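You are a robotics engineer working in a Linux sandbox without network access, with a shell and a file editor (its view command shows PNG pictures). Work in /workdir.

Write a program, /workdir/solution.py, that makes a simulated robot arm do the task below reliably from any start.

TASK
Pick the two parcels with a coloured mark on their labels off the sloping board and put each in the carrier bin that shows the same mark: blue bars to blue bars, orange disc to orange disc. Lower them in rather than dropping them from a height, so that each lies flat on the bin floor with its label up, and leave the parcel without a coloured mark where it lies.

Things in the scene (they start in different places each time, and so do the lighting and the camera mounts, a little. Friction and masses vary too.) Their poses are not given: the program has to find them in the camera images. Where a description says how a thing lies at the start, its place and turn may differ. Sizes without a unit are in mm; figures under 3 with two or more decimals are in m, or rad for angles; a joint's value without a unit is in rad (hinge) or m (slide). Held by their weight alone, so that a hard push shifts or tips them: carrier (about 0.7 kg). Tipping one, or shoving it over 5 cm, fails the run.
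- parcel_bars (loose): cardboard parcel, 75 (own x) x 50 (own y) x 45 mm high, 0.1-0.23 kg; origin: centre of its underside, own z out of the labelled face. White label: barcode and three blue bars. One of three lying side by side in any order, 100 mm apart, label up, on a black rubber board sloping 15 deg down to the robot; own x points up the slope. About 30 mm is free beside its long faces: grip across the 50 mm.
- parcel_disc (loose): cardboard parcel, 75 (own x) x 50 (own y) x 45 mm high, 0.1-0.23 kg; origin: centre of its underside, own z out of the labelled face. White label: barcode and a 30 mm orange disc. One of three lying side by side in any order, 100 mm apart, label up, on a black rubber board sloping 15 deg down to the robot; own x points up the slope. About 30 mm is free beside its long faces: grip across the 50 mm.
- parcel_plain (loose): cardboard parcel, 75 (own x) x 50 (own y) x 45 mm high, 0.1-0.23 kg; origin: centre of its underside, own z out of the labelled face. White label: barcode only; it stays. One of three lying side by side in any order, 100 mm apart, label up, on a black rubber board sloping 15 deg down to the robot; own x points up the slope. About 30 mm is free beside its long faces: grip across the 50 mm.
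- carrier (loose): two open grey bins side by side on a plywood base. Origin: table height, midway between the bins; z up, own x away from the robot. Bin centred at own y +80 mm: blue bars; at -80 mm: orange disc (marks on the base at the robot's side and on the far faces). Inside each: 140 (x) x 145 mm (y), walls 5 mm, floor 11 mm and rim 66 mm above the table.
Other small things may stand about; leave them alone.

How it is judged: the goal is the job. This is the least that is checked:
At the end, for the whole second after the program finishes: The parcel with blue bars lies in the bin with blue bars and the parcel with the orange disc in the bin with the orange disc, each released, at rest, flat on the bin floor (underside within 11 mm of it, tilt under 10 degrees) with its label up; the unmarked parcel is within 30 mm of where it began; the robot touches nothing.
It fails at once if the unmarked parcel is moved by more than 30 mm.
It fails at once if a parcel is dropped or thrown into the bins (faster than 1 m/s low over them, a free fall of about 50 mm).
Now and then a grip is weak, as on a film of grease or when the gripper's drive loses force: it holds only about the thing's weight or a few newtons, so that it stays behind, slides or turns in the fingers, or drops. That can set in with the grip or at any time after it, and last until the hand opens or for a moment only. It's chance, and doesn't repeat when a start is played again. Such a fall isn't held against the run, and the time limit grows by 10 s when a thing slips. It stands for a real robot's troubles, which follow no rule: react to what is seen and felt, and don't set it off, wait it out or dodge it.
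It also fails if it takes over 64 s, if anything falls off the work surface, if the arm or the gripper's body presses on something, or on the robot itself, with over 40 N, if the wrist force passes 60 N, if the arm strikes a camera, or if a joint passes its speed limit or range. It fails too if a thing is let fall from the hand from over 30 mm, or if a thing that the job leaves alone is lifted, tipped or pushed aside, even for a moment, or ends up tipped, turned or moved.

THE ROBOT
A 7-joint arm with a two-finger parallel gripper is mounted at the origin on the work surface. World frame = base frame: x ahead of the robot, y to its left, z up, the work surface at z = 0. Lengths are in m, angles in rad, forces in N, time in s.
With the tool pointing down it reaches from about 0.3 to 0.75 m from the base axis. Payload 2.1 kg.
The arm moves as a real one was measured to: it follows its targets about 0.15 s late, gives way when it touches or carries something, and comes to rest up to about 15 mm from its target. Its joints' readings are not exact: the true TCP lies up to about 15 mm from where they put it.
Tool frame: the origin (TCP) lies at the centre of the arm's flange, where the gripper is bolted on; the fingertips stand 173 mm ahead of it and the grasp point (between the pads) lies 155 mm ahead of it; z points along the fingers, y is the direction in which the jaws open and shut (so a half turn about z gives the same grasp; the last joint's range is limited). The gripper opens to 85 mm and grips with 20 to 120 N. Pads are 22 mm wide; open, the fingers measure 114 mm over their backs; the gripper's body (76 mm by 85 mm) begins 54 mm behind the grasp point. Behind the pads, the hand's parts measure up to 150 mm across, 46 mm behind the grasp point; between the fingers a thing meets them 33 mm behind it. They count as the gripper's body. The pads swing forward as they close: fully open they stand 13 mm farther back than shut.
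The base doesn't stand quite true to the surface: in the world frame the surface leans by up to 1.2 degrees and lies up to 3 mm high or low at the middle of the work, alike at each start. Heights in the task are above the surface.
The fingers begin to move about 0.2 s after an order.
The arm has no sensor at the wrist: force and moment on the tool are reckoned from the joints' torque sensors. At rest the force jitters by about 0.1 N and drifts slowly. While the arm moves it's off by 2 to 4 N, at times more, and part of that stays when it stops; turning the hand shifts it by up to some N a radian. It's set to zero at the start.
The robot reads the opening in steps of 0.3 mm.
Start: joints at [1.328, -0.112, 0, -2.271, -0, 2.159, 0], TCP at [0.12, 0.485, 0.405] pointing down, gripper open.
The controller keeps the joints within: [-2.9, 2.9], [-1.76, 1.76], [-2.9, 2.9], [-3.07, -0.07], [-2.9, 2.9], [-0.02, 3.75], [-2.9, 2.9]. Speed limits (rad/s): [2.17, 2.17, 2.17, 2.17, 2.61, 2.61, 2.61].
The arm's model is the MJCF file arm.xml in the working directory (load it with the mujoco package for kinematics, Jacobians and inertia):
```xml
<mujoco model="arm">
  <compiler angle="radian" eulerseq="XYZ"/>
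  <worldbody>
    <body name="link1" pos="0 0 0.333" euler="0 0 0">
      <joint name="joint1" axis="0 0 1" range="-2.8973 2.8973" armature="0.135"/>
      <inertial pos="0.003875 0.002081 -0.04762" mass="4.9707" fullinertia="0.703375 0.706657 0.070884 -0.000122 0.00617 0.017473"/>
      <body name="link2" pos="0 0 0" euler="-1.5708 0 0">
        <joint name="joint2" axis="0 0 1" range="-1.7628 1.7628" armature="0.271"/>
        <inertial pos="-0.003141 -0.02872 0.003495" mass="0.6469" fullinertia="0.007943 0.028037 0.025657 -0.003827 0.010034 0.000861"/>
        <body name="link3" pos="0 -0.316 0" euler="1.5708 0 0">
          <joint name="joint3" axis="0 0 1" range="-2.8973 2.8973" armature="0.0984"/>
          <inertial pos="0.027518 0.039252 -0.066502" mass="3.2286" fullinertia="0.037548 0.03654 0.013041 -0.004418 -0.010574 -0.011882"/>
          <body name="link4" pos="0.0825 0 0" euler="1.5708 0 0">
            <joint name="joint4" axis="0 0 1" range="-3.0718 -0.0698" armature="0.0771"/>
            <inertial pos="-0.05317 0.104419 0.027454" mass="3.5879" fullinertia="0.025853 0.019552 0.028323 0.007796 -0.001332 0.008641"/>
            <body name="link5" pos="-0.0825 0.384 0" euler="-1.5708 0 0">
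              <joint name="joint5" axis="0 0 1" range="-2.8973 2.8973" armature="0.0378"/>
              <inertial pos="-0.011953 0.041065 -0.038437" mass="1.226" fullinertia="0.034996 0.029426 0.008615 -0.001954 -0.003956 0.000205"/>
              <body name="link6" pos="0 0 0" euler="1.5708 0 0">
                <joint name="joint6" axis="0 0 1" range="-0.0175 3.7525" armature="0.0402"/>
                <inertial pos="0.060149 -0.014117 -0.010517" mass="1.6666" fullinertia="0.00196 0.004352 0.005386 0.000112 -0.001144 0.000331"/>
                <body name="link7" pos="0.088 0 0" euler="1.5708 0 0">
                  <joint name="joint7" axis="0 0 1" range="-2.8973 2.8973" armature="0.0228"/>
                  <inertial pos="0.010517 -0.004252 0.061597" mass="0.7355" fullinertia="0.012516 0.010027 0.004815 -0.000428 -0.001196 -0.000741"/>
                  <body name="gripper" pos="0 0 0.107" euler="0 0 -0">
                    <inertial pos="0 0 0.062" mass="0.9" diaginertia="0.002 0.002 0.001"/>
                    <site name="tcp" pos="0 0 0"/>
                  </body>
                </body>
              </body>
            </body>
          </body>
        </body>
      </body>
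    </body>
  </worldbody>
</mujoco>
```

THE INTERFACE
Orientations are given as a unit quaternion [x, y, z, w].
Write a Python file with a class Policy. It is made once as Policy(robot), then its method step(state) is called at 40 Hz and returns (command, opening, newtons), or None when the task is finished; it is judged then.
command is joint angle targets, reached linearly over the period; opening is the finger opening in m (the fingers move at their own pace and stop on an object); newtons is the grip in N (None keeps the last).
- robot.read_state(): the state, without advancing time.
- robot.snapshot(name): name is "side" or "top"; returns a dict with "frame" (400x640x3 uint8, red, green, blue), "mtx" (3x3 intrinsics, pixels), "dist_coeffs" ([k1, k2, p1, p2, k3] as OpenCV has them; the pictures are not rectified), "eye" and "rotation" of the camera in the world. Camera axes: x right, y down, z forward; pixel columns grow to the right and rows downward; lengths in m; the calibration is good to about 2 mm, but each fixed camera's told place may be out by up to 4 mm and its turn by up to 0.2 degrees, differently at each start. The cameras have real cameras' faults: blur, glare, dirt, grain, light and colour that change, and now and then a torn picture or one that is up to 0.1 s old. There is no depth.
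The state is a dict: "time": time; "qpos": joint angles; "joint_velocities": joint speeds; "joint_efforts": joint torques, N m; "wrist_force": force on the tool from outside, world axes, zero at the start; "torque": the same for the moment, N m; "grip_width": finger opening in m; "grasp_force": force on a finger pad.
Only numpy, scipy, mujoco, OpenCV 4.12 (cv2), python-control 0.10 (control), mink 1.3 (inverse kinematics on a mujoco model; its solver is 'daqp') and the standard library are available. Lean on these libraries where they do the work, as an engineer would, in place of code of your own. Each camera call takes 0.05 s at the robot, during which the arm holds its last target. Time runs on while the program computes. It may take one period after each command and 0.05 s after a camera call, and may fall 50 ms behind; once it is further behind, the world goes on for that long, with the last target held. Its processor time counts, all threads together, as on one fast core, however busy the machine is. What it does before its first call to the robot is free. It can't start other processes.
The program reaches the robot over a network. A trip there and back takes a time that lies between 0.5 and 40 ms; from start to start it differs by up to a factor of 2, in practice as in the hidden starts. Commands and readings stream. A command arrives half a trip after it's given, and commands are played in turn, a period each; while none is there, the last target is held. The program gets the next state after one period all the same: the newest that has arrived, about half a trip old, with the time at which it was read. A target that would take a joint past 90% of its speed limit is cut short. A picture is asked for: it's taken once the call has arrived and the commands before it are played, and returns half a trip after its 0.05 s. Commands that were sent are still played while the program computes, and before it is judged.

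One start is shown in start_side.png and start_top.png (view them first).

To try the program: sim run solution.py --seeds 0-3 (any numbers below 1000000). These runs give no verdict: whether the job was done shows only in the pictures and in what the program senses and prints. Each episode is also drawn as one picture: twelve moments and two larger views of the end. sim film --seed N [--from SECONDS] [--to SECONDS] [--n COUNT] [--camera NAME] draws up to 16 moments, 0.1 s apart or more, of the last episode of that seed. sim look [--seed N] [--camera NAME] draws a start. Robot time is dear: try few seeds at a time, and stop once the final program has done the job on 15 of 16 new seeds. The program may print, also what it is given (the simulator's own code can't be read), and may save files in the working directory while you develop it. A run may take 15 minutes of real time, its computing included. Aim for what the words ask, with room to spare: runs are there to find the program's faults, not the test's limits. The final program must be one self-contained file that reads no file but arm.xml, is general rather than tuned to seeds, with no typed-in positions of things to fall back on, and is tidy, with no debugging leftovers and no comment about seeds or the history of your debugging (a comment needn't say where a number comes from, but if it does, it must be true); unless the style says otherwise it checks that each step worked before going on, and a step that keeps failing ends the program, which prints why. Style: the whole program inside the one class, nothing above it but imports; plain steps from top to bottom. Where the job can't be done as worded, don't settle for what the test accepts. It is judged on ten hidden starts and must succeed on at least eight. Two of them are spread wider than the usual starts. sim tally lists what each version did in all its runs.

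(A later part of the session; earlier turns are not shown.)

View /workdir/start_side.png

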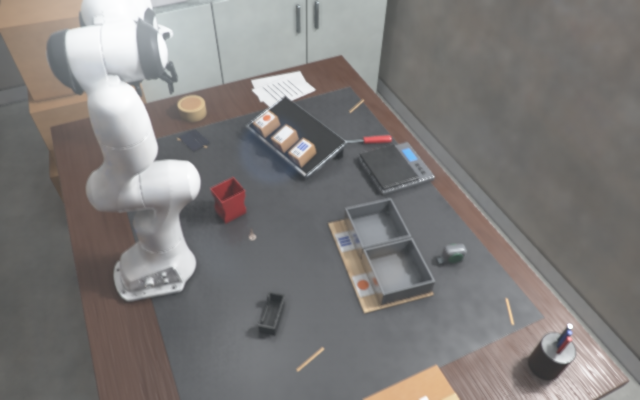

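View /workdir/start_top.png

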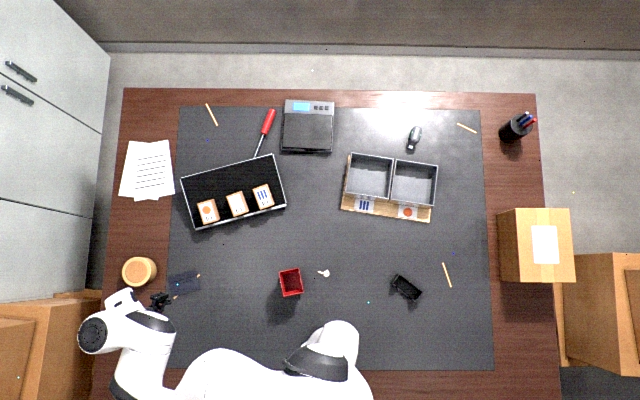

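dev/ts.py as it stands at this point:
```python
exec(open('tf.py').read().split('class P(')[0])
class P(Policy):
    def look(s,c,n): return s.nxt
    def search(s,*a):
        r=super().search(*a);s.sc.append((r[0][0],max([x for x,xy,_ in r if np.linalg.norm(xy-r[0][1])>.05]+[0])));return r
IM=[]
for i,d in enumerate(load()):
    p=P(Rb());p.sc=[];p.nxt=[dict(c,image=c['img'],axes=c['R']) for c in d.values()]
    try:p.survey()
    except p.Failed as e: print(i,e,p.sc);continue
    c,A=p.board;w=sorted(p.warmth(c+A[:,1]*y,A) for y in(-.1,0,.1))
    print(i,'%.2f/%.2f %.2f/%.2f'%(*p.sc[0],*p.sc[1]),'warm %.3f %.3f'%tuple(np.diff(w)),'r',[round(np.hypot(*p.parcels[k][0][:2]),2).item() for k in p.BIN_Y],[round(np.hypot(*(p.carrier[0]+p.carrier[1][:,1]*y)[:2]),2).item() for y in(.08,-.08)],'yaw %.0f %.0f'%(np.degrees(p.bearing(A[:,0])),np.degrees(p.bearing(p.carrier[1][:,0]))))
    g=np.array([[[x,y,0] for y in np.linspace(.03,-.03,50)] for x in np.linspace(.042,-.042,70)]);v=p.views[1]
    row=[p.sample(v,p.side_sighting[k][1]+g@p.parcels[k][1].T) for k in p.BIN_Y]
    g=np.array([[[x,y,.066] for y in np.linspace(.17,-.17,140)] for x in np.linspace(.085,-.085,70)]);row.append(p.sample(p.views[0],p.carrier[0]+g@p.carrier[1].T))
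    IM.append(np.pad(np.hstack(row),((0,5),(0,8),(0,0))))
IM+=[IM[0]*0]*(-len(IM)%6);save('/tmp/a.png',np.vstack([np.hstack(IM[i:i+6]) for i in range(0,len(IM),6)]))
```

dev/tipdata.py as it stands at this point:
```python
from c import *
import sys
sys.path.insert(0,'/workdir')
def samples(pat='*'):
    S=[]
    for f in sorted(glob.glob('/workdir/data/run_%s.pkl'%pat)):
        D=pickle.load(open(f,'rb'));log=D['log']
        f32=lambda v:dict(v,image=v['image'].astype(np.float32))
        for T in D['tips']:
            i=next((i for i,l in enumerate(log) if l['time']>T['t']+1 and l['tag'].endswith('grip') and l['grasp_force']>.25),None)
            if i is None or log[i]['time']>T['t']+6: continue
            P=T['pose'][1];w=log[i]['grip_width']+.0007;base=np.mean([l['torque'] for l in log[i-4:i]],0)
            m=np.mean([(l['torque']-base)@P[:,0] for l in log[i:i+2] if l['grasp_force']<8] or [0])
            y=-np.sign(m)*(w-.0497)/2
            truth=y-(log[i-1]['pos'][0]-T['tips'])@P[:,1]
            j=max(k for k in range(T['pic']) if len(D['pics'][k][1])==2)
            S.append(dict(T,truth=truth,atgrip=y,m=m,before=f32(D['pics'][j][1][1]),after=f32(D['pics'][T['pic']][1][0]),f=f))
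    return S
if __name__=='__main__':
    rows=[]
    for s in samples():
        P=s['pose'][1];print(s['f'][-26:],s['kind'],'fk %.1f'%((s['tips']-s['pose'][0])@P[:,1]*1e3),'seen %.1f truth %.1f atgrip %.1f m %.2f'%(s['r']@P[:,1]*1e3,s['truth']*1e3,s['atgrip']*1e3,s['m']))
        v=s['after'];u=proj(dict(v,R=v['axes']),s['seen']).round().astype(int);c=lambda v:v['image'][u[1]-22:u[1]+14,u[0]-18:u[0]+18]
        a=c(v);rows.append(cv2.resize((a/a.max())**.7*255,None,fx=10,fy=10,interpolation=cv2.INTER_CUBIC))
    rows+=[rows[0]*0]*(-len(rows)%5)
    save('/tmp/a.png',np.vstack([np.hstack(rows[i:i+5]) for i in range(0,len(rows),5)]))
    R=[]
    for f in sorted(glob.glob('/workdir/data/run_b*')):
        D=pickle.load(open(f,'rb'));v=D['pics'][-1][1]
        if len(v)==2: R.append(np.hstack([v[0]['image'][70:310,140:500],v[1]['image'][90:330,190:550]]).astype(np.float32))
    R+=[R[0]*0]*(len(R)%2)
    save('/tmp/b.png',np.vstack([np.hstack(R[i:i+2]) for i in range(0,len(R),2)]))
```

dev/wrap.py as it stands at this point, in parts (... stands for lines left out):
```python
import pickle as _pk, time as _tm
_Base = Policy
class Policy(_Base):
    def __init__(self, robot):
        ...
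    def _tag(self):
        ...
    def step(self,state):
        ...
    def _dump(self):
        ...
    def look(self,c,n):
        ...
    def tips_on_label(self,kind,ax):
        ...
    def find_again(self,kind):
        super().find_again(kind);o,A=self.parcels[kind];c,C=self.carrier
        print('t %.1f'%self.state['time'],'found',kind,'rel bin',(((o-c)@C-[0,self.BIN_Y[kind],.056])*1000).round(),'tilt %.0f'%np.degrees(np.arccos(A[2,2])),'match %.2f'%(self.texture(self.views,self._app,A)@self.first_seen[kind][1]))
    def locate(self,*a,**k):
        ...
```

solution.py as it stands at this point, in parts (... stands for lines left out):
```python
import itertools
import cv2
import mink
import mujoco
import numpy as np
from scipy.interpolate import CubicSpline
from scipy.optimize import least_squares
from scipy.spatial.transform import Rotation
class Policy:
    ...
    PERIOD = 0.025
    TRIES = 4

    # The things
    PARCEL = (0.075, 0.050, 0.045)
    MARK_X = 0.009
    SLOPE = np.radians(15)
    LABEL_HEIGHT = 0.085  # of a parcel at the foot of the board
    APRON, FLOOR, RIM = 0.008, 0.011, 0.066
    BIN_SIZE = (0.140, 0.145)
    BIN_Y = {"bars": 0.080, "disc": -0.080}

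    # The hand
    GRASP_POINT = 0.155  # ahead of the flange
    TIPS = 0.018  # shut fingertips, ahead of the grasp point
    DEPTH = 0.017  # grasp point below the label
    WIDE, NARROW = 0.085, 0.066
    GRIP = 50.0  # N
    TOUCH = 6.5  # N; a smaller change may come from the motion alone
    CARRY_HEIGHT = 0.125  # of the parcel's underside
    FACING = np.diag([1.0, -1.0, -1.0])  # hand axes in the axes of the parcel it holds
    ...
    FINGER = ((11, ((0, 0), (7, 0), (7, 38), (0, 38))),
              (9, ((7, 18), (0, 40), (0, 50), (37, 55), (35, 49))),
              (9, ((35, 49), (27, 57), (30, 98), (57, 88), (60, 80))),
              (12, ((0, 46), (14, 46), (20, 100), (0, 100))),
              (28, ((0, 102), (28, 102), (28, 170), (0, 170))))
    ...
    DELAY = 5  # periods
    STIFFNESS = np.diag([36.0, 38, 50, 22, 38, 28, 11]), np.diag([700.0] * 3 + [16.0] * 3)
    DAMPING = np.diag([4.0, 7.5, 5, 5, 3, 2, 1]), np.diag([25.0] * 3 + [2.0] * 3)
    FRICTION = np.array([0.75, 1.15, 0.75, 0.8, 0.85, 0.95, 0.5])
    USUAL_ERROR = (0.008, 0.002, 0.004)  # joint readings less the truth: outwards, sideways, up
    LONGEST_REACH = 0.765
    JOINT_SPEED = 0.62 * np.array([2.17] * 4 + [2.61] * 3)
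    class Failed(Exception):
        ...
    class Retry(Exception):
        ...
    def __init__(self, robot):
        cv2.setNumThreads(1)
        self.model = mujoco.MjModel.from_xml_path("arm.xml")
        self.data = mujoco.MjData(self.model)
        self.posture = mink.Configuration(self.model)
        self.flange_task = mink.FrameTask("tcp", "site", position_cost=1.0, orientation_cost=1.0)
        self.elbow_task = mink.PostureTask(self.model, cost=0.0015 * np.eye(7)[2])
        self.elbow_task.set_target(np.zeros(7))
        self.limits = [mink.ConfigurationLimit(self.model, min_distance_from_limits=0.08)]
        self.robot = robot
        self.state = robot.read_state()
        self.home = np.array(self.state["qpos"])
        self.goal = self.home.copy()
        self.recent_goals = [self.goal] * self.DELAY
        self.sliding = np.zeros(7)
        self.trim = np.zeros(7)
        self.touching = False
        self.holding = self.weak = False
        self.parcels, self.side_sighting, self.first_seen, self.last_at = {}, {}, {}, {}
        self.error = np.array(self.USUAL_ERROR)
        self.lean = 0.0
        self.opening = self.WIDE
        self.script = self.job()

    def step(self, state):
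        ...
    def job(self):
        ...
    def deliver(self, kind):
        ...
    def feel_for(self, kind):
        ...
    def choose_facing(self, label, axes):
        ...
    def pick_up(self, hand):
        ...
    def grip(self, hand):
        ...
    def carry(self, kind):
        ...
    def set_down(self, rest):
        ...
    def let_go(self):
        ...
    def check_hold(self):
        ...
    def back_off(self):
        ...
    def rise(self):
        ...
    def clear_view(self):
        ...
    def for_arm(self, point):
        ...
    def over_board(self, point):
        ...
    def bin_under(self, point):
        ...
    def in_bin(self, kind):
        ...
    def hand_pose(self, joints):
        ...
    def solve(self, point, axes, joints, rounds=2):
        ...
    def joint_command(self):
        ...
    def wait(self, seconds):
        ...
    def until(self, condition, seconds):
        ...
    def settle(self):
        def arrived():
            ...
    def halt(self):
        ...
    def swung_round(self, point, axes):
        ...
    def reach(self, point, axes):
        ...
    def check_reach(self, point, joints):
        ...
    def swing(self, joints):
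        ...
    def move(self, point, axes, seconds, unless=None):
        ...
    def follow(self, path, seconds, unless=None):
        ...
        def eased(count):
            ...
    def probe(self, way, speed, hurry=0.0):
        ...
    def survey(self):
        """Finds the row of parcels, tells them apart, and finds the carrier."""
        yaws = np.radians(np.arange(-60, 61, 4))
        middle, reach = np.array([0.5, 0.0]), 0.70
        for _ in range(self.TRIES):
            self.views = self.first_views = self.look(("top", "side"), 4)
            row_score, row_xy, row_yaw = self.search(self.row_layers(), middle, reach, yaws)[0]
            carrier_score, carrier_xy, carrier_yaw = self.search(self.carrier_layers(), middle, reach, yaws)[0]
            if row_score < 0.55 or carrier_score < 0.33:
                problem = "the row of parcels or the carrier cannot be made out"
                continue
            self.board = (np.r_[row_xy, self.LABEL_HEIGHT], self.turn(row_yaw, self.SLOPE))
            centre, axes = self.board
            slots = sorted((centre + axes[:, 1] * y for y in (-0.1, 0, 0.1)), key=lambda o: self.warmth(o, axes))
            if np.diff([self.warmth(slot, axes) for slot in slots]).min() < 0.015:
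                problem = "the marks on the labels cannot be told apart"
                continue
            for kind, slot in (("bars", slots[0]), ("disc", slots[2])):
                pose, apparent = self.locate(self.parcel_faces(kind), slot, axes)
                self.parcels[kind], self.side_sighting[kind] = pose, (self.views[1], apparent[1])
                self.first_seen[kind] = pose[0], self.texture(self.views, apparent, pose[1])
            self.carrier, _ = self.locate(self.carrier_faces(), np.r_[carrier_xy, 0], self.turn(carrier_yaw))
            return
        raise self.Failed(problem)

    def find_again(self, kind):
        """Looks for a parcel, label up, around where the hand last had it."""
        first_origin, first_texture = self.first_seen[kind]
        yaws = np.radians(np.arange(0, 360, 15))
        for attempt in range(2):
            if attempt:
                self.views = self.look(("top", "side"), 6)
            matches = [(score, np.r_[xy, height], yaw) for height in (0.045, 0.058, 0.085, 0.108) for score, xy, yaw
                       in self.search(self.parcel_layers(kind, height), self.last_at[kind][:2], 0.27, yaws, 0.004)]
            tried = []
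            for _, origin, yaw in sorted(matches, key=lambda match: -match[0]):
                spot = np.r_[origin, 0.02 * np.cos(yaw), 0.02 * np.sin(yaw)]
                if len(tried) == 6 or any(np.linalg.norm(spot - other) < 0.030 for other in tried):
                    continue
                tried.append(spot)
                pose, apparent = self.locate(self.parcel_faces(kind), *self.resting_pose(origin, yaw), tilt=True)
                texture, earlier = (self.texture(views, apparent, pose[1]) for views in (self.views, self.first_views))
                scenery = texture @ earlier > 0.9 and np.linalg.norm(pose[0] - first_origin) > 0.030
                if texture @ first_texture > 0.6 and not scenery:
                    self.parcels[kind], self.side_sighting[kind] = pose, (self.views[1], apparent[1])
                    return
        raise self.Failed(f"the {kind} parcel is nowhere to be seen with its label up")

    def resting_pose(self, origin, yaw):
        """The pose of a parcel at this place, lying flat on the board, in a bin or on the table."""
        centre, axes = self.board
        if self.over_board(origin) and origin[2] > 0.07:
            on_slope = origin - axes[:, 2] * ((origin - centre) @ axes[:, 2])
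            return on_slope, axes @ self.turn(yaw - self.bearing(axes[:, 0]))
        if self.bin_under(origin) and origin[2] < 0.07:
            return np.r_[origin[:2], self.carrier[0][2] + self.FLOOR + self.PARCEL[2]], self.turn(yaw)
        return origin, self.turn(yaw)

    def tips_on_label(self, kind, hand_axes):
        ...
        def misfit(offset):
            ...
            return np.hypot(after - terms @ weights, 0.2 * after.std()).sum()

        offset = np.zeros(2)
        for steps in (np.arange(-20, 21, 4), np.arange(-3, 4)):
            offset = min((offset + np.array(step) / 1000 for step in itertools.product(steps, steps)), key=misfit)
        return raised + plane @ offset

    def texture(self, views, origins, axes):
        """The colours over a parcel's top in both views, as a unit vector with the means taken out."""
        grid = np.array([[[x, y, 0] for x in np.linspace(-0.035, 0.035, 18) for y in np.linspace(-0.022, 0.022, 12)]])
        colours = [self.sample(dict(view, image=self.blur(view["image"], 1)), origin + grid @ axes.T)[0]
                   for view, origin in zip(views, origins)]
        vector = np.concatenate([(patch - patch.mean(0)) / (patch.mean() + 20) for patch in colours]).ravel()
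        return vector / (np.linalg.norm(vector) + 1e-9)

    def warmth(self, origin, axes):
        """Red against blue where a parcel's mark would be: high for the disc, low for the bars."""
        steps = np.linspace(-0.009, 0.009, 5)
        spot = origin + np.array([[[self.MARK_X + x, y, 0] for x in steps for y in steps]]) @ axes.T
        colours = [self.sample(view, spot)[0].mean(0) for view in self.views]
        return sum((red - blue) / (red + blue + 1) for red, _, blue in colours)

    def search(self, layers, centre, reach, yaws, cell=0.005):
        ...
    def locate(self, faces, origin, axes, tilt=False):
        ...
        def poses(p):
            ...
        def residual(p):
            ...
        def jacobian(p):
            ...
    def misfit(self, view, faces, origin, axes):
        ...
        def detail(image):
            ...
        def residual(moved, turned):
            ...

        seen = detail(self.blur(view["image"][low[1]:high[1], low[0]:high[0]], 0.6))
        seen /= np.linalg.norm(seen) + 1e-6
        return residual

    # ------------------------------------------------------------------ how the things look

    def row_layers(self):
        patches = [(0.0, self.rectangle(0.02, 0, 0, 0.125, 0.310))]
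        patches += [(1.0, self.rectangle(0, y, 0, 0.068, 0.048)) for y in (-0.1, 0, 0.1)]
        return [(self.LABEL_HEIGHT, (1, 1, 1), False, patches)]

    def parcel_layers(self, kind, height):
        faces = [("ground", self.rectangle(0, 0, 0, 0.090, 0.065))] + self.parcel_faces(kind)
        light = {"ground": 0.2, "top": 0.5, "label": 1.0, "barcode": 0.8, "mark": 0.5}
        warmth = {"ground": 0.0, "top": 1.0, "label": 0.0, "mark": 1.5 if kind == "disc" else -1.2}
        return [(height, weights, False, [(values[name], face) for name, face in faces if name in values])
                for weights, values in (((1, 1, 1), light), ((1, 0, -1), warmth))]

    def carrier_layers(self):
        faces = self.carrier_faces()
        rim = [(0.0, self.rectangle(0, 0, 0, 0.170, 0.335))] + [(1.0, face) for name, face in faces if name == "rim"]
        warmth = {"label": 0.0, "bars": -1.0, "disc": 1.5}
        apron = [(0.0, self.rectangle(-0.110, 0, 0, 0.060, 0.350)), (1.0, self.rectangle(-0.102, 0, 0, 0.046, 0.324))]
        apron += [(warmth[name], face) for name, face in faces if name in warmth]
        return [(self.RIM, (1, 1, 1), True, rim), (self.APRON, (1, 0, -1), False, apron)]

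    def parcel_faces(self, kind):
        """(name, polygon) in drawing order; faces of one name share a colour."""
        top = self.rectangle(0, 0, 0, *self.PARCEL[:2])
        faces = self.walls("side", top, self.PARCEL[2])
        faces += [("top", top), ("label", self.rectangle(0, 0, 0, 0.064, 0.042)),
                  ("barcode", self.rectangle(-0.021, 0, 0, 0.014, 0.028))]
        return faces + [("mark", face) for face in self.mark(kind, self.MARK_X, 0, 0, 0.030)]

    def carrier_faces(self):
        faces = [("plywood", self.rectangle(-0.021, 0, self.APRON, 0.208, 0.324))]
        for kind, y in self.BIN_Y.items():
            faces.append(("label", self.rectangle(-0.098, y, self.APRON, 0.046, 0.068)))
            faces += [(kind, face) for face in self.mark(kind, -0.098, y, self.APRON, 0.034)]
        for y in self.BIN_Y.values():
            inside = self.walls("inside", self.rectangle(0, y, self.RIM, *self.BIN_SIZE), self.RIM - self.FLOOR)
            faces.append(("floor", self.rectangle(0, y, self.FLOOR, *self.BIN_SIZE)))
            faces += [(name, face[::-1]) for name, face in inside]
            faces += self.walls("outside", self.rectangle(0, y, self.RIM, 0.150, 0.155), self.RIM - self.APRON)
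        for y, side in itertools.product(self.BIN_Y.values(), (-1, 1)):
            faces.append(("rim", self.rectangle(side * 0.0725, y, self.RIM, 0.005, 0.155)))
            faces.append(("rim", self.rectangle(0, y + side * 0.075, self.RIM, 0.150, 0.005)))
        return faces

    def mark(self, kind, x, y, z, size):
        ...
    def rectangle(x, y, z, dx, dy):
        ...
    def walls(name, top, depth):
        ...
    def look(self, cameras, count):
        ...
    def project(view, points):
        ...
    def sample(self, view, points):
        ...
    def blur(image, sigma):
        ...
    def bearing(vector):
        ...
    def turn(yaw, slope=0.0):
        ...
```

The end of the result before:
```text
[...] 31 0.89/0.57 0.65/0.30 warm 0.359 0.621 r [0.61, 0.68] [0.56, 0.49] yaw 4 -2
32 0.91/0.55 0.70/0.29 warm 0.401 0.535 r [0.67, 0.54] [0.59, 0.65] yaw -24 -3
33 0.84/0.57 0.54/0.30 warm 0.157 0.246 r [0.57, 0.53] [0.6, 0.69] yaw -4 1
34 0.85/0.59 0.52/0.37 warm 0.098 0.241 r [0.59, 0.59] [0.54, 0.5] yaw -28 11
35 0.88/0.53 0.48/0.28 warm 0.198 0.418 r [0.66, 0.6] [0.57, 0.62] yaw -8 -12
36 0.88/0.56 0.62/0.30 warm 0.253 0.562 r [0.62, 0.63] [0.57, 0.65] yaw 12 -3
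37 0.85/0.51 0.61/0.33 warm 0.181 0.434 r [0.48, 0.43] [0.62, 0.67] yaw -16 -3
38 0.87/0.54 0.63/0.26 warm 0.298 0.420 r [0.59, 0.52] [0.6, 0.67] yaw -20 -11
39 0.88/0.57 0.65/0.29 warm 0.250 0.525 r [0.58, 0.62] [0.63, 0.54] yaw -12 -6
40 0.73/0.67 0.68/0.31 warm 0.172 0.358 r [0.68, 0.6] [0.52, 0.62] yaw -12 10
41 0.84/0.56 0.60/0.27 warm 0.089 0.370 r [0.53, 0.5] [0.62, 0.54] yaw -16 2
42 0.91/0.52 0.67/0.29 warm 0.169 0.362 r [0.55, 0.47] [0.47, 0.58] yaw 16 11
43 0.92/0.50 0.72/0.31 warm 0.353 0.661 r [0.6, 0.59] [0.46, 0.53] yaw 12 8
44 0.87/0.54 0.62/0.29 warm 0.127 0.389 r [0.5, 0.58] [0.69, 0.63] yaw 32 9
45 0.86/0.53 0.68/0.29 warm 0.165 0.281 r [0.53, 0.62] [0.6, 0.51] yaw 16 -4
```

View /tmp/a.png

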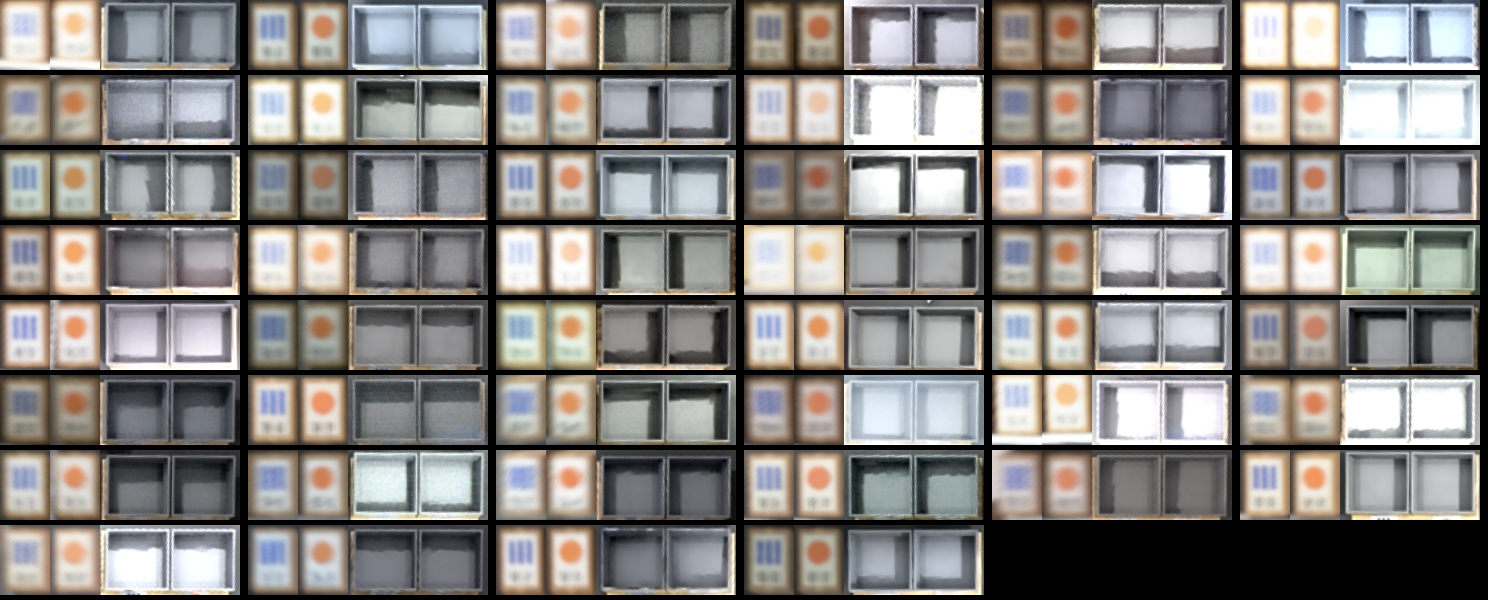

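```bash
cd /workdir/dev; cat > tg.py <<'E'
exec(open('tf.py').read().split('E=[]')[0])
f=sorted(glob.glob('/workdir/data/run_f*'))[0]
D=pickle.load(open(f,'rb'));p=P(Rb());p.nxt=f32(D['pics'][0][1]);p.survey();p.views=p.nxt=f32(D['pics'][-1][1]);p.k='bars'
p.last_at['bars']=[l for l in D['log'] if l['tag'].startswith('back_off')][0]['pos'][0]
save('/tmp/b.png',cv2.resize(np.vstack([np.hstack([v[0]['image'][100:260,190:430],v[1]['image'][110:270,230:470]]) for v in(p.first_views,p.views)]),None,fx=4,fy=4,interpolation=cv2.INTER_CUBIC))
p.find_again('bars')
E
python tg.py 2>&1 | head -7
```

View /tmp/b.png

```text
      cand [449.1   3.2  45. ] [450.3   5.   41.3] tilt 3 match 0.55 same 0.18
      cand [452.6   5.2  45. ] [450.    4.9  41.1] tilt 4 match 0.34 same 0.18
      cand [455.5  16.1  45. ] [447.9  10.4  52.4] tilt 5 match -0.07 same 0.56
      cand [449.6  -5.8  58. ] [447.2 -12.2  61.4] tilt 5 match 0.08 same 0.03
      cand [437.4 173.2  84.2] [436.9 175.6  77.5] tilt 18 match 0.42 same 0.98
      cand [443.6   4.6 108. ] [435.7   7.6 108.5] tilt 8 match -0.13 same 0.88
      cand [449.1   3.2  45. ] [450.3   5.   41.3] tilt 3 match 0.55 same 0.18
```

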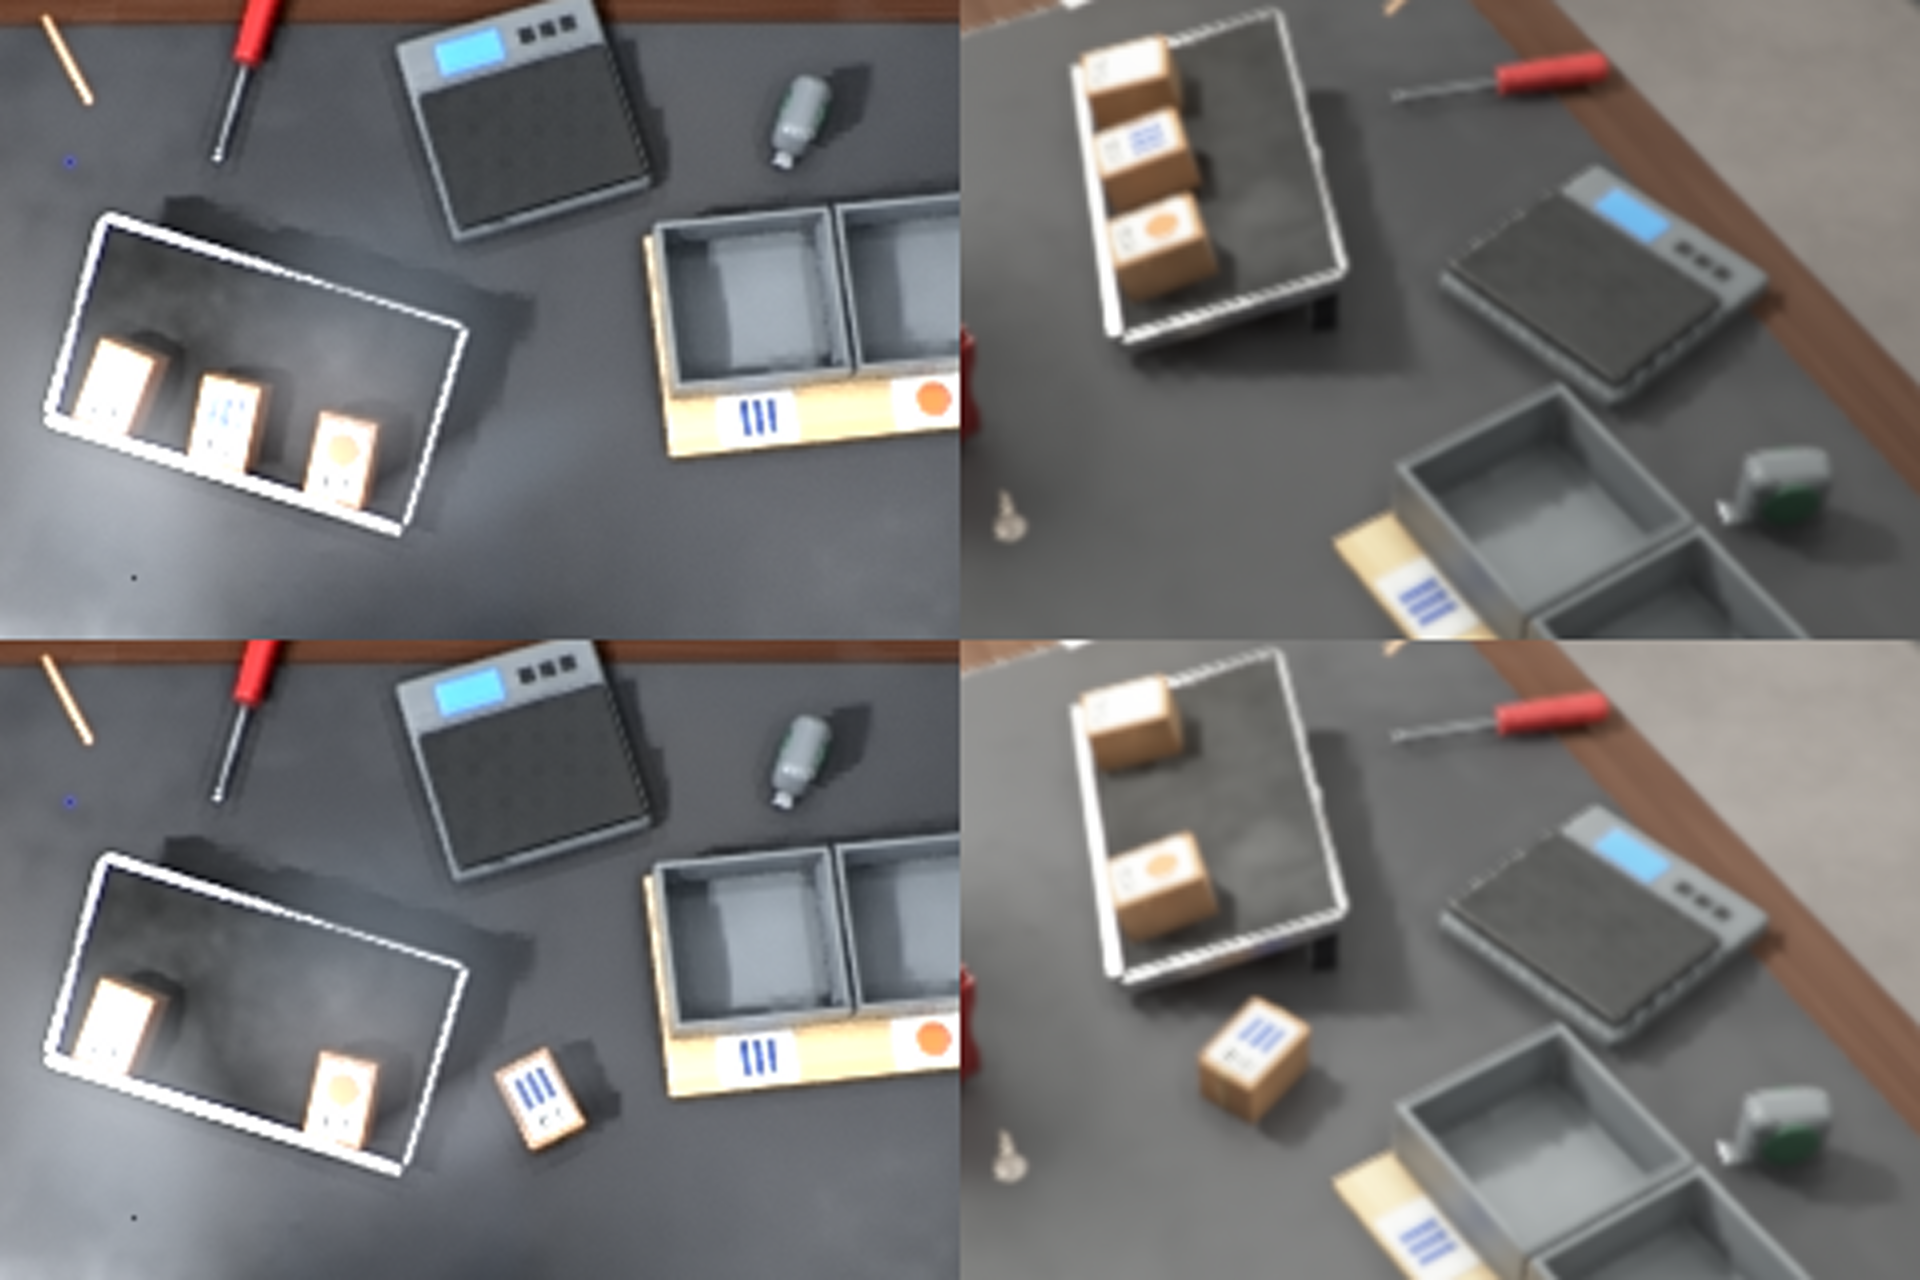

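```bash
cd /workdir/dev; cat > th.py <<'E'
exec(open('tf.py').read().split('class P(')[0])
grid=np.array([[[x,y,0] for x in np.linspace(-.035,.035,18) for y in np.linspace(-.022,.022,12)]])
def ideal(p,kind,col):
    im=np.zeros((71,101,3),np.float32)+np.float32(col['top'])
    for n,f in p.parcel_faces(kind):
        if n in col: cv2.fillConvexPoly(im,np.round(f[:,:2]*1000+[50,35]).astype(np.int32),col[n])
    im=p.blur(im,4);u=np.round(grid[0,:,:2]*1000+[50,35]).astype(int);return im[u[:,1],u[:,0]]
def ncc(a,b): a=a-a.mean(0);b=b-b.mean(0);return float((a*b).sum()/np.linalg.norm(a)/np.linalg.norm(b))
R=[]
class P(Policy):
    def look(s,c,n): return s.nxt
    def locate(s,*a,**k):
        r=super().locate(*a,**k)
        if k:
            t=s.texture(s.views,r[1],r[0][1]);same=t@s.texture(s.first_views,r[1],r[0][1]);old=t@s.fs[s.k][1]
            I=ideal(s,s.k,dict(top=(190,140,95),label=(240,240,240),barcode=(190,190,190),mark=(50,70,190) if s.k=='bars' else (240,110,40)))
            C=[s.sample(dict(v,image=s.blur(v['image'],1)),o+grid@r[0][1].T)[0] for v,o in zip(s.views,r[1])]
            N=np.vstack([(c-c.mean(0))/(c.mean()+20) for c in C]);II=np.vstack([I-I.mean(0)]*2);w=np.array([1,0,-1.])
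            s.out.append((old,ncc(N,II),ncc(N@w,II@w),same,r[0][0]*1000))
        return r
for f in sorted(glob.glob('/workdir/data/run_*.pkl')):
    D=pickle.load(open(f,'rb'));p=P(Rb());p.nxt=f32(D['pics'][0][1]);p.survey();p.fs=dict(p.first_seen)
    if len(D['pics'][-1][1])<2: continue
    p.views=p.nxt=f32(D['pics'][-1][1]);p.first_seen={k:(v[0],v[1]*0) for k,v in p.fs.items()}
    for k in p.BIN_Y:
        p.k=k;L=[l for l in D['log'] if l['tag'].startswith('back_off')];done=len(D['tips'])>1 and any(l['tag'].startswith('set_down/let') for l in D['log'][-300:]) and '_b_' not in f
        lost=L and not done and k==D['tips'][-1]['kind']
        if not done and not lost and k=='disc':continue
        p.last_at[k]=L[-1]['pos'][0] if lost else p.carrier[0]+p.carrier[1]@[0,p.BIN_Y[k],0];p.out=[]
        try:p.find_again(k)
        except p.Failed:pass
        print(f[18:20],k,'LOST' if lost else '    ',' | '.join('%.2f %.2f %.2f%s'%(*o[:3],'S' if o[3]>.9 else ' ') for o in p.out[:6]))
E
OMP_NUM_THREADS=1 python th.py; cat > tr.py <<'E'
exec(open('tf.py').read().split('class P(')[0])
p=Policy(Rb());D=load();r=p.rectangle
P3=lambda v,a,b:[(v,r(0,y,0,a,b)) for y in(-.1,0,.1)]
V={'now':[(.085,(1,1,1),False,[(0.,r(.02,0,0,.125,.31))]+P3(1.,.068,.048))],
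'long':[(.085,(1,1,1),False,[(0.,r(.04,0,0,.165,.31))]+P3(1.,.068,.048))],
'lines':[(.085,(1,1,1),True,[(0.,r(.02,0,0,.125,.31))]+P3(1.,.068,.048))]}
V['warm']=V['now']+[(.085,(1,0,-1),False,[(0.,r(.02,0,0,.125,.31))]+P3(1.,.079,.056)+P3(.2,.062,.040))]
V['both']=V['now']+V['lines']
for n,L in V.items():
    M=[]
    for d in D:
        p.views=[dict(c,image=c['img'],axes=c['R']) for c in d.values()];q=p.search(L,np.array([.5,0]),.7,np.radians(np.arange(-60,61,4)));M.append((q[0][0],q[0][0]-max([x for x,xy,_ in q if np.linalg.norm(xy-q[0][1])>.05])))
    M=np.array(M);print(n,np.sort(M[:,0])[:3].round(2).tolist(),np.sort(M[:,1])[:5].round(2).tolist())
E
OMP_NUM_THREADS=1 python tr.py
```

```text
a_ bars      0.52 0.47 0.86  | 0.68 0.07 0.50  | 0.52 0.44 0.85  | 0.28 0.10 0.37  | 0.20 0.21 0.45S | 0.33 0.45 0.59S
a_ disc      0.68 0.66 0.82  | 0.66 0.61 0.80  | 0.09 0.16 0.78  | -0.09 0.08 0.20S | 0.35 0.01 -0.22  | 0.02 0.16 0.75 
a_ bars      0.87 0.51 0.92  | 0.46 0.10 0.59  | 0.22 0.02 0.79  | -0.18 -0.27 0.50  | -0.01 0.09 0.13  | 0.25 -0.05 0.22S
a_ disc      0.91 0.55 0.93  | 0.55 0.17 0.26  | 0.28 0.08 0.26  | 0.35 0.00 0.27S | 0.26 0.17 0.39  | 0.24 -0.10 0.12S
b_ bars      0.90 0.75 0.97  | 0.41 0.05 0.51  | 0.16 0.09 0.76  | 0.87 0.71 0.96  | 0.00 -0.01 0.79  | 0.10 0.10 0.40S
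b_ disc LOST 0.97 0.74 0.96  | 0.34 0.00 -0.18  | 0.53 0.47 0.61S | 0.38 0.38 0.39S | 0.21 0.21 0.84  | 0.20 0.26 0.42S
b_ bars      0.88 0.47 0.92  | 0.69 0.20 0.64  | 0.27 -0.07 0.56  | 0.33 0.06 0.33  | 0.85 0.42 0.92  | 0.71 0.18 0.67 
b_ disc LOST 0.96 0.72 0.93  | 0.38 0.11 -0.00  | 0.28 0.08 0.75  | 0.23 0.27 0.54  | 0.37 0.25 0.80  | 0.39 0.33 0.29S
b_ bars      0.75 0.66 0.96  | 0.39 0.11 0.53  | 0.76 0.63 0.95  | 0.38 0.51 0.60S | 0.26 0.09 0.43  | 0.32 -0.16 0.49S
b_ disc LOST 0.22 0.02 0.32  | 0.50 0.14 0.06  | 0.27 0.03 0.36  | -0.01 -0.01 0.50  | 0.60 0.42 0.57S | 0.09 0.22 0.57S
b_ bars      0.92 0.44 0.75  | 0.47 0.09 0.52  | 0.41 0.26 0.63  | 0.11 -0.09 0.65  | 0.92 0.41 0.74  | 0.01 -0.16 0.48 
b_ disc LOST 0.86 0.64 0.80  | 0.39 0.06 0.02  | 0.46 0.40 0.65  | 0.46 0.28 0.47  | 0.12 0.15 0.43  | 0.31 0.24 0.64 
b_ bars      0.76 0.70 0.97  | 0.64 0.18 0.53  | 0.77 0.66 0.96  | 0.68 0.18 0.54  | 0.34 0.13 0.70  | 0.14 0.03 0.77 
b_ disc LOST 0.51 -0.01 0.01  | 0.32 -0.06 0.10  | -0.09 0.02 0.08S | 0.19 0.04 0.04S | 0.37 0.03 0.21  | 0.12 -0.05 0.33 
c_ bars      0.89 0.55 0.95  | 0.56 0.21 0.64  | 0.16 -0.07 0.71  | 0.38 0.15 0.53S | -0.09 -0.25 0.57  | 0.62 0.23 0.72 
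c_ disc      0.84 0.56 0.86  | 0.25 0.07 0.68  | 0.07 -0.05 0.68  | 0.38 0.07 -0.13  | 0.79 0.52 0.84  | 0.43 0.10 -0.12 
c_ bars      0.81 0.56 0.94  | 0.52 0.25 0.65  | 0.11 0.06 0.39  | 0.79 0.51 0.93  | 0.24 -0.10 0.51  | 0.43 0.28 0.64 
c_ disc      0.43 0.33 0.63  | 0.64 0.58 0.63  | 0.64 0.55 0.61  | 0.28 0.16 0.65  | 0.32 0.22 0.66  | 0.15 0.29 0.55S
c_ bars      0.85 0.62 0.89  | 0.39 0.08 0.50  | 0.22 0.10 0.64  | 0.11 -0.16 0.60  | -0.02 0.26 0.67  | 0.40 0.34 0.33 
c_ disc      0.80 0.67 0.90  | 0.33 0.32 0.77  | 0.12 0.00 -0.15  | 0.25 0.11 0.73  | 0.75 0.54 0.79  | 0.31 0.12 0.44 
c_ bars      0.86 0.37 0.87  | 0.61 0.17 0.62  | 0.36 0.02 0.58  | 0.42 0.05 0.40  | 0.09 -0.16 0.38  | 0.06 -0.22 0.35 
c_ disc      0.84 0.49 0.79  | 0.29 0.07 0.70  | 0.40 0.06 0.40  | 0.21 -0.01 -0.13S | 0.83 0.45 0.78  | 0.54 0.08 -0.09 
c_ bars      0.85 0.60 0.93  | 0.44 0.17 0.68  | 0.43 0.32 0.60S | 0.37 0.26 0.45S | 0.14 -0.08 0.79  | 0.29 0.05 0.60 
c_ disc      0.89 0.63 0.92  | 0.51 0.30 0.59S | 0.53 0.45 0.70S | 0.50 0.43 0.66S | 0.51 0.03 -0.08  | 0.57 0.34 0.49S
c_ bars      0.91 0.69 0.96  | 0.45 0.28 0.65  | 0.90 0.65 0.96  | 0.13 -0.14 0.67  | 0.14 0.05 0.45  | 0.32 -0.00 0.72 
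c_ disc      0.86 0.75 0.88  | 0.66 0.62 0.83  | 0.37 0.24 0.68  | 0.37 0.16 0.54  | 0.37 0.16 0.54  | 0.30 0.00 -0.17 
d_ bars LOST 0.75 0.07 0.80S | 0.57 0.15 0.82S | 0.58 0.17 0.82S | 0.76 0.07 0.79S | 0.08 -0.19 0.46S | 0.06 -0.19 0.04S
d_ bars LOST 0.65 0.23 0.82S | 0.50 0.01 0.62S | 0.67 0.26 0.82S | 0.60 0.06 0.83S | 0.21 -0.14 0.39S | 0.13 -0.06 0.39S
d_ bars LOST 0.34 0.05 0.11S | 0.36 0.20 0.46S | -0.01 -0.05 0.44S | 0.11 0.53 0.62S | -0.05 0.02 0.40S | -0.12 0.00 -0.24S
d_ bars      0.90 0.65 0.96  | 0.48 0.18 0.65  | 0.21 -0.03 0.72  | -0.00 -0.18 0.66  | 0.91 0.59 0.95  | 0.23 0.07 0.58 
d_ disc      0.96 0.74 0.95  | 0.48 0.23 0.39  | 0.28 0.11 0.74  | 0.38 0.36 0.56  | 0.19 0.12 0.66S | 0.52 0.46 0.67S
e_ bars      0.80 0.67 0.97  | 0.44 0.14 0.56  | 0.80 0.62 0.96  | 0.36 -0.14 0.55S | 0.15 -0.15 0.60S | 0.39 0.52 0.61S
e_ disc      0.89 0.74 0.93  | 0.88 0.71 0.92  | 0.26 0.13 0.22  | 0.23 0.21 0.80  | 0.12 0.18 0.80  | 0.25 0.11 0.47 
e_ bars      0.87 0.42 0.94  | 0.73 0.21 0.71  | 0.23 -0.13 0.59  | 0.25 -0.20 0.57  | 0.85 0.38 0.94  | 0.74 0.19 0.73 
e_ disc      0.85 0.54 0.88  | 0.28 0.00 0.37  | 0.50 0.13 -0.06  | 0.81 0.48 0.84  | 0.19 0.07 0.08  | 0.15 0.18 0.24 
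f_ bars LOST 0.54 0.69 0.97  | 0.35 0.21 0.64  | -0.12 -0.11 0.58  | 0.10 -0.14 0.44  | 0.40 -0.05 0.24S | -0.15 0.22 0.67 
f_ bars      0.86 0.49 0.89  | 0.44 0.25 0.64  | 0.59 0.34 0.71  | 0.26 -0.01 0.63  | 0.55 0.18 0.51  | 0.23 0.04 0.57 
f_ disc      0.71 0.49 0.64  | 0.46 0.47 0.66  | 0.29 0.06 -0.09  | 0.39 0.22 0.69S | 0.13 0.13 0.66S | 0.15 0.03 -0.13 
f_ bars      0.90 0.58 0.94  | 0.62 0.18 0.60  | 0.18 -0.06 0.56  | 0.23 0.26 0.70  | 0.28 0.01 0.53  | 0.18 0.27 0.62S
f_ disc      0.92 0.76 0.94  | 0.43 0.25 0.72  | 0.35 0.22 0.84  | 0.35 0.00 -0.16  | 0.86 0.69 0.90  | 0.32 -0.03 -0.19 
now [0.73, 0.75, 0.76] [0.06, 0.24, 0.25, 0.26, 0.26]
long [0.75, 0.77, 0.78] [0.06, 0.24, 0.24, 0.24, 0.25]
lines [0.54, 0.55, 0.57] [0.04, 0.1, 0.15, 0.18, 0.19]
warm [0.53, 0.56, 0.57] [0.18, 0.19, 0.2, 0.2, 0.21]
both [0.64, 0.64, 0.67] [0.11, 0.23, 0.24, 0.28, 0.29]
```

```bash
cd /workdir; python - <<'E'
s=open('solution.py').read()
def rep(a,b):
    global s
    assert s.count(a)==1,a
    s=s.replace(a,b)
def between(a,b,new):
    global s
    i=s.index(a);j=s.index(b,i);s=s[:i]+new+s[j:]
rep("row_score < 0.55","row_score < 0.40")
between("    def row_layers","    def parcel_layers",'''    def row_layers(self):
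        def row(value, dx, dy):
            return [(value, self.rectangle(0, y, 0, dx, dy)) for y in self.SLOTS]

        board = [(0.0, self.rectangle(0.02, 0, 0, 0.125, 0.310))]
        return [(self.LABEL_HEIGHT, self.BRIGHTNESS, False, board + row(1.0, 0.068, 0.048)),
                (self.LABEL_HEIGHT, self.WARMTH, False, board + row(1.0, 0.079, 0.056) + row(0.2, 0.062, 0.040))]

''')
rep("for y in (-0.1, 0, 0.1)), key","for y in self.SLOTS), key")
rep('''    APRON, FLOOR''','''    SLOTS = (-0.1, 0.0, 0.1)  # the parcels' places along their row
    APRON, FLOOR''')
rep('''-0.080}
''','''-0.080}
    COLOURS = {"top": (190, 140, 95), "label": (240, 240, 240), "barcode": (190, 190, 190),
               "bars": (50, 70, 190), "disc": (240, 110, 40)}
    BRIGHTNESS, WARMTH = (1, 1, 1), (1, 0, -1)  # weights of red, green and blue
''')
rep("(((1, 1, 1), light), ((1, 0, -1), warmth))","((self.BRIGHTNESS, light), (self.WARMTH, warmth))")
rep("[(self.RIM, (1, 1, 1), True, rim), (self.APRON, (1, 0, -1), False, apron)]","[(self.RIM, self.BRIGHTNESS, True, rim), (self.APRON, self.WARMTH, False, apron)]")
rep('"barcode": 0.8, "mark": 0.5}','"barcode": 0.8, kind: 0.5}')
rep('"mark": 1.5 if kind == "disc" else -1.2}','"disc": 1.5, "bars": -1.2}')
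rep('[("mark", face) for face','[(kind, face) for face')
rep("self.first_seen[kind] = pose[0], self.texture(self.views, apparent, pose[1])","self.first_at[kind] = pose[0]")
rep("self.first_seen, self.last_at","self.first_at, self.last_at")
between("    def find_again","    def resting_pose",'''    def find_again(self, kind):
        """Looks for a parcel, label up, around where the hand last had it."""
        yaws = np.radians(np.arange(0, 360, 15))
        for attempt in range(2):
            if attempt:
                self.views = self.look(("top", "side"), 6)
            matches = [(score, np.r_[xy, height], yaw) for height in (0.045, 0.058, 0.085, 0.108) for score, xy, yaw
                       in self.search(self.parcel_layers(kind, height), self.last_at[kind][:2], 0.27, yaws, 0.004)]
            tried, sightings = [], []
            for _, origin, yaw in sorted(matches, key=lambda match: -match[0]):
                spot = np.r_[origin, 0.02 * np.cos(yaw), 0.02 * np.sin(yaw)]
                if len(tried) < 4 and all(np.linalg.norm(spot - other) > 0.030 for other in tried):
                    tried.append(spot)
                    pose, apparent = self.locate(self.parcel_faces(kind), *self.resting_pose(origin, yaw), tilt=True)
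                    sightings.append((self.likeness(kind, apparent, pose[1]), pose, apparent))
            score, pose, apparent = max(sightings, key=lambda sighting: sighting[0])
            if score > 0.5:
                self.parcels[kind], self.side_sighting[kind] = pose, (self.views[1], apparent[1])
                return
        raise self.Failed(f"the {kind} parcel is nowhere to be seen with its label up")

''')
between("    def texture(","    def warmth(",'''    def likeness(self, kind, origins, axes):
        """How well a place matches a drawing of the parcel's top, up to 1. Scenery, which looks just
        as it did at the start, scores 0."""
        x, y = np.meshgrid(np.arange(-34, 35, 4), np.arange(-22, 23, 4))
        grid = np.dstack([x, y, 0 * x]) @ axes.T / 1000
        drawing = np.full((71, 101, 3), self.COLOURS["top"], np.float32)
        for name, face in self.parcel_faces(kind):
            if name in self.COLOURS:
                cv2.fillConvexPoly(drawing, np.round(face[:, :2] * 1000 + [50, 35]).astype(np.int32), self.COLOURS[name])

        def contrast(patches):
            return np.array([(patch - patch.mean((0, 1))) / (patch.mean() + 20) for patch in patches])

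        def agreement(a, b):
            return np.sum(a * b) / (np.linalg.norm(a) * np.linalg.norm(b) + 1e-9)

        drawn = contrast([self.blur(drawing, 4)[y + 35, x + 50]] * 2)
        now, first = (contrast(self.sample(dict(view, image=self.blur(view["image"], 1)), origin + grid)
                               for view, origin in zip(views, origins)) for views in (self.views, self.first_views))
        if agreement(now, first) > 0.9 and np.linalg.norm(origins[0] - self.first_at[kind]) > 0.030:
            return 0.0
        return (agreement(now, drawn) + agreement(now @ self.WARMTH, drawn @ self.WARMTH)) / 2

''')
open('solution.py','w').write(s)
w=open('dev/wrap.py').read()
w=w.replace("'match %.2f'%(self.texture(self.views,self._app,A)@self.first_seen[kind][1])","'like',np.round(self._lk[-4:],2)")
w=w[:w.index("    def locate")]+'''    def likeness(self,*a):
        r=super().likeness(*a);self._lk=getattr(self,'_lk',[])+[r];return r
'''
open('dev/wrap.py','w').write(w)
t=open('dev/th.py').read()
t=t[:t.index("grid=")]+'''class P(Policy):
    def look(s,c,n): return s.nxt
    def likeness(s,*a):
        r=super().likeness(*a);s.out.append(r);return r
'''+t[t.index("for f in sorted"):].replace(";p.fs=dict(p.first_seen)","").replace(";p.first_seen={k:(v[0],v[1]*0) for k,v in p.fs.items()}","")
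t=t[:t.index("        try:p.find")]+'''        try:p.find_again(k);r=(p.in_bin(k),round(np.degrees(np.arccos(p.parcels[k][1][2,2]))))
        except p.Failed:r='not found'
        print(f[18:20],k,'LOST' if lost else '    ',np.round(p.out[:4],2).tolist(),r)
'''
open('dev/th.py','w').write(t)
E
cd dev; OMP_NUM_THREADS=1 python th.py; OMP_NUM_THREADS=1 python ts.py | cut -c1-45 | paste - - 
```

```text
a_ bars      [0.66, 0.24, 0.64, 0.22] (np.True_, 3)
a_ disc      [0.75, 0.71, 0.47, 0.0] (np.True_, 2)
a_ bars      [0.71, 0.3, 0.39, 0.12] (np.True_, 3)
a_ disc      [0.73, 0.19, 0.16, 0.0] (np.True_, 1)
b_ bars      [0.86, 0.23, 0.41, 0.84] (np.True_, 3)
b_ disc LOST [0.85, -0.13, 0.0, 0.0] (False, 2)
b_ bars      [0.68, 0.37, 0.22, 0.17] (np.True_, 3)
b_ disc LOST [0.82, 0.02, 0.41, 0.41] (False, 18)
b_ bars      [0.82, 0.27, 0.8, 0.0] (np.True_, 2)
b_ disc LOST [0.17, 0.1, 0.19, 0.25] not found
b_ bars      [0.59, 0.27, 0.41, 0.26] (np.True_, 3)
b_ disc LOST [0.72, 0.01, 0.53, 0.36] (False, 3)
b_ bars      [0.84, 0.31, 0.81, 0.32] (np.True_, 0)
b_ disc LOST [0.0, 0.03, 0.0, 0.0] not found
c_ bars      [0.74, 0.37, 0.31, 0.0] (np.True_, 0)
c_ disc      [0.71, 0.37, 0.32, -0.07] (np.True_, 2)
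c_ bars      [0.74, 0.4, 0.2, 0.71] (np.True_, 1)
c_ disc      [0.47, 0.6, 0.57, 0.4] (np.True_, 1)
c_ bars      [0.75, 0.24, 0.36, 0.21] (np.True_, 3)
c_ disc      [0.79, 0.54, -0.11, 0.42] (np.True_, 4)
c_ bars      [0.6, 0.35, 0.27, 0.2] (np.True_, 3)
c_ disc      [0.63, 0.37, 0.22, 0.0] (np.True_, 3)
c_ bars      [0.75, 0.38, 0.0, 0.0] (np.True_, 2)
c_ disc      [0.77, 0.0, 0.0, 0.0] (np.True_, 1)
c_ bars      [0.83, 0.42, 0.81, 0.26] (np.True_, 2)
c_ disc      [0.82, 0.72, 0.46, 0.34] (np.True_, 1)
d_ bars LOST [0.0, 0.0, 0.0, 0.0] not found
d_ bars LOST [0.0, 0.0, 0.0, 0.0] not found
d_ bars LOST [0.0, 0.0, 0.0, 0.0] not found
d_ bars      [0.8, 0.37, 0.33, 0.23] (np.True_, 5)
d_ disc      [0.84, 0.3, 0.42, 0.45] (np.True_, 2)
e_ bars      [0.82, 0.3, 0.79, 0.0] (np.True_, 2)
e_ disc      [0.84, 0.81, 0.16, 0.51] (np.True_, 3)
e_ bars      [0.67, 0.41, 0.2, 0.18] (np.True_, 3)
e_ disc      [0.7, 0.17, -0.01, 0.65] (np.True_, 3)
f_ bars LOST [0.84, 0.37, 0.22, 0.14] (False, 4)
f_ bars      [0.68, 0.4, 0.5, 0.29] (np.True_, 2)
f_ disc      [0.56, 0.56, -0.05, 0.0] (np.True_, 4)
f_ bars      [0.75, 0.34, 0.22, 0.47] (np.True_, 1)
f_ disc      [0.86, 0.48, 0.53, -0.13] (np.True_, 2)
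0 0.61/0.36 0.68/0.31 warm 0.068 0.178 r [0.5	1 0.64/0.43 0.60/0.32 warm 0.235 0.436 r [0.4
2 0.66/0.32 0.70/0.31 warm 0.208 0.433 r [0.5	3 0.70/0.45 0.61/0.30 warm 0.232 0.590 r [0.5
4 0.67/0.37 0.49/0.33 warm 0.176 0.704 r [0.5	5 0.71/0.37 0.49/0.34 warm 0.098 0.126 r [0.6
6 0.65/0.39 0.66/0.28 warm 0.169 0.422 r [0.4	7 0.68/0.34 0.71/0.26 warm 0.174 0.570 r [0.4
8 0.63/0.37 0.69/0.29 warm 0.211 0.585 r [0.5	9 0.64/0.34 0.51/0.29 warm 0.045 0.149 r [0.5
10 0.70/0.41 0.68/0.29 warm 0.242 0.349 r [0.	11 0.68/0.44 0.54/0.40 warm 0.094 0.242 r [0.
12 0.65/0.36 0.61/0.33 warm 0.169 0.446 r [0.	13 0.68/0.47 0.59/0.29 warm 0.215 0.524 r [0.
14 0.70/0.46 0.66/0.29 warm 0.232 0.562 r [0.	15 0.65/0.32 0.66/0.28 warm 0.253 0.343 r [0.
16 0.56/0.32 0.57/0.33 warm 0.184 0.517 r [0.	17 0.65/0.36 0.65/0.29 warm 0.198 0.334 r [0.
18 0.53/0.35 0.60/0.30 warm 0.200 0.332 r [0.	19 0.69/0.35 0.71/0.31 warm 0.120 0.348 r [0.
20 0.73/0.46 0.55/0.29 warm 0.199 0.564 r [0.	21 0.57/0.35 0.65/0.30 warm 0.162 0.532 r [0.
22 0.63/0.41 0.57/0.31 warm 0.230 0.503 r [0.	23 0.60/0.39 0.60/0.34 warm 0.114 0.280 r [0.
24 0.69/0.35 0.57/0.34 warm 0.107 0.208 r [0.	25 0.64/0.44 0.60/0.25 warm 0.243 0.520 r [0.
26 0.68/0.36 0.57/0.27 warm 0.228 0.687 r [0.	27 0.59/0.33 0.64/0.26 warm 0.146 0.417 r [0.
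28 0.66/0.43 0.60/0.32 warm 0.138 0.285 r [0.	29 0.75/0.35 0.66/0.29 warm 0.384 0.504 r [0.
30 0.62/0.38 0.65/0.30 warm 0.249 0.484 r [0.	31 0.72/0.38 0.65/0.30 warm 0.363 0.442 r [0.
32 0.66/0.40 0.70/0.29 warm 0.401 0.535 r [0.	33 0.71/0.36 0.54/0.30 warm 0.157 0.246 r [0.
34 0.64/0.37 0.52/0.37 warm 0.105 0.223 r [0.	35 0.67/0.39 0.48/0.28 warm 0.191 0.301 r [0.
36 0.69/0.41 0.62/0.30 warm 0.247 0.671 r [0.	37 0.59/0.32 0.61/0.33 warm 0.198 0.448 r [0.
38 0.62/0.40 0.63/0.26 warm 0.298 0.420 r [0.	39 0.71/0.40 0.65/0.29 warm 0.250 0.525 r [0.
40 0.63/0.43 0.68/0.31 warm 0.172 0.358 r [0.	41 0.66/0.43 0.60/0.27 warm 0.159 0.352 r [0.
42 0.72/0.38 0.67/0.29 warm 0.169 0.362 r [0.	43 0.65/0.35 0.72/0.31 warm 0.353 0.661 r [0.
44 0.68/0.39 0.62/0.29 warm 0.124 0.338 r [0.	45 0.65/0.36 0.68/0.29 warm 0.131 0.294 r [0.
```

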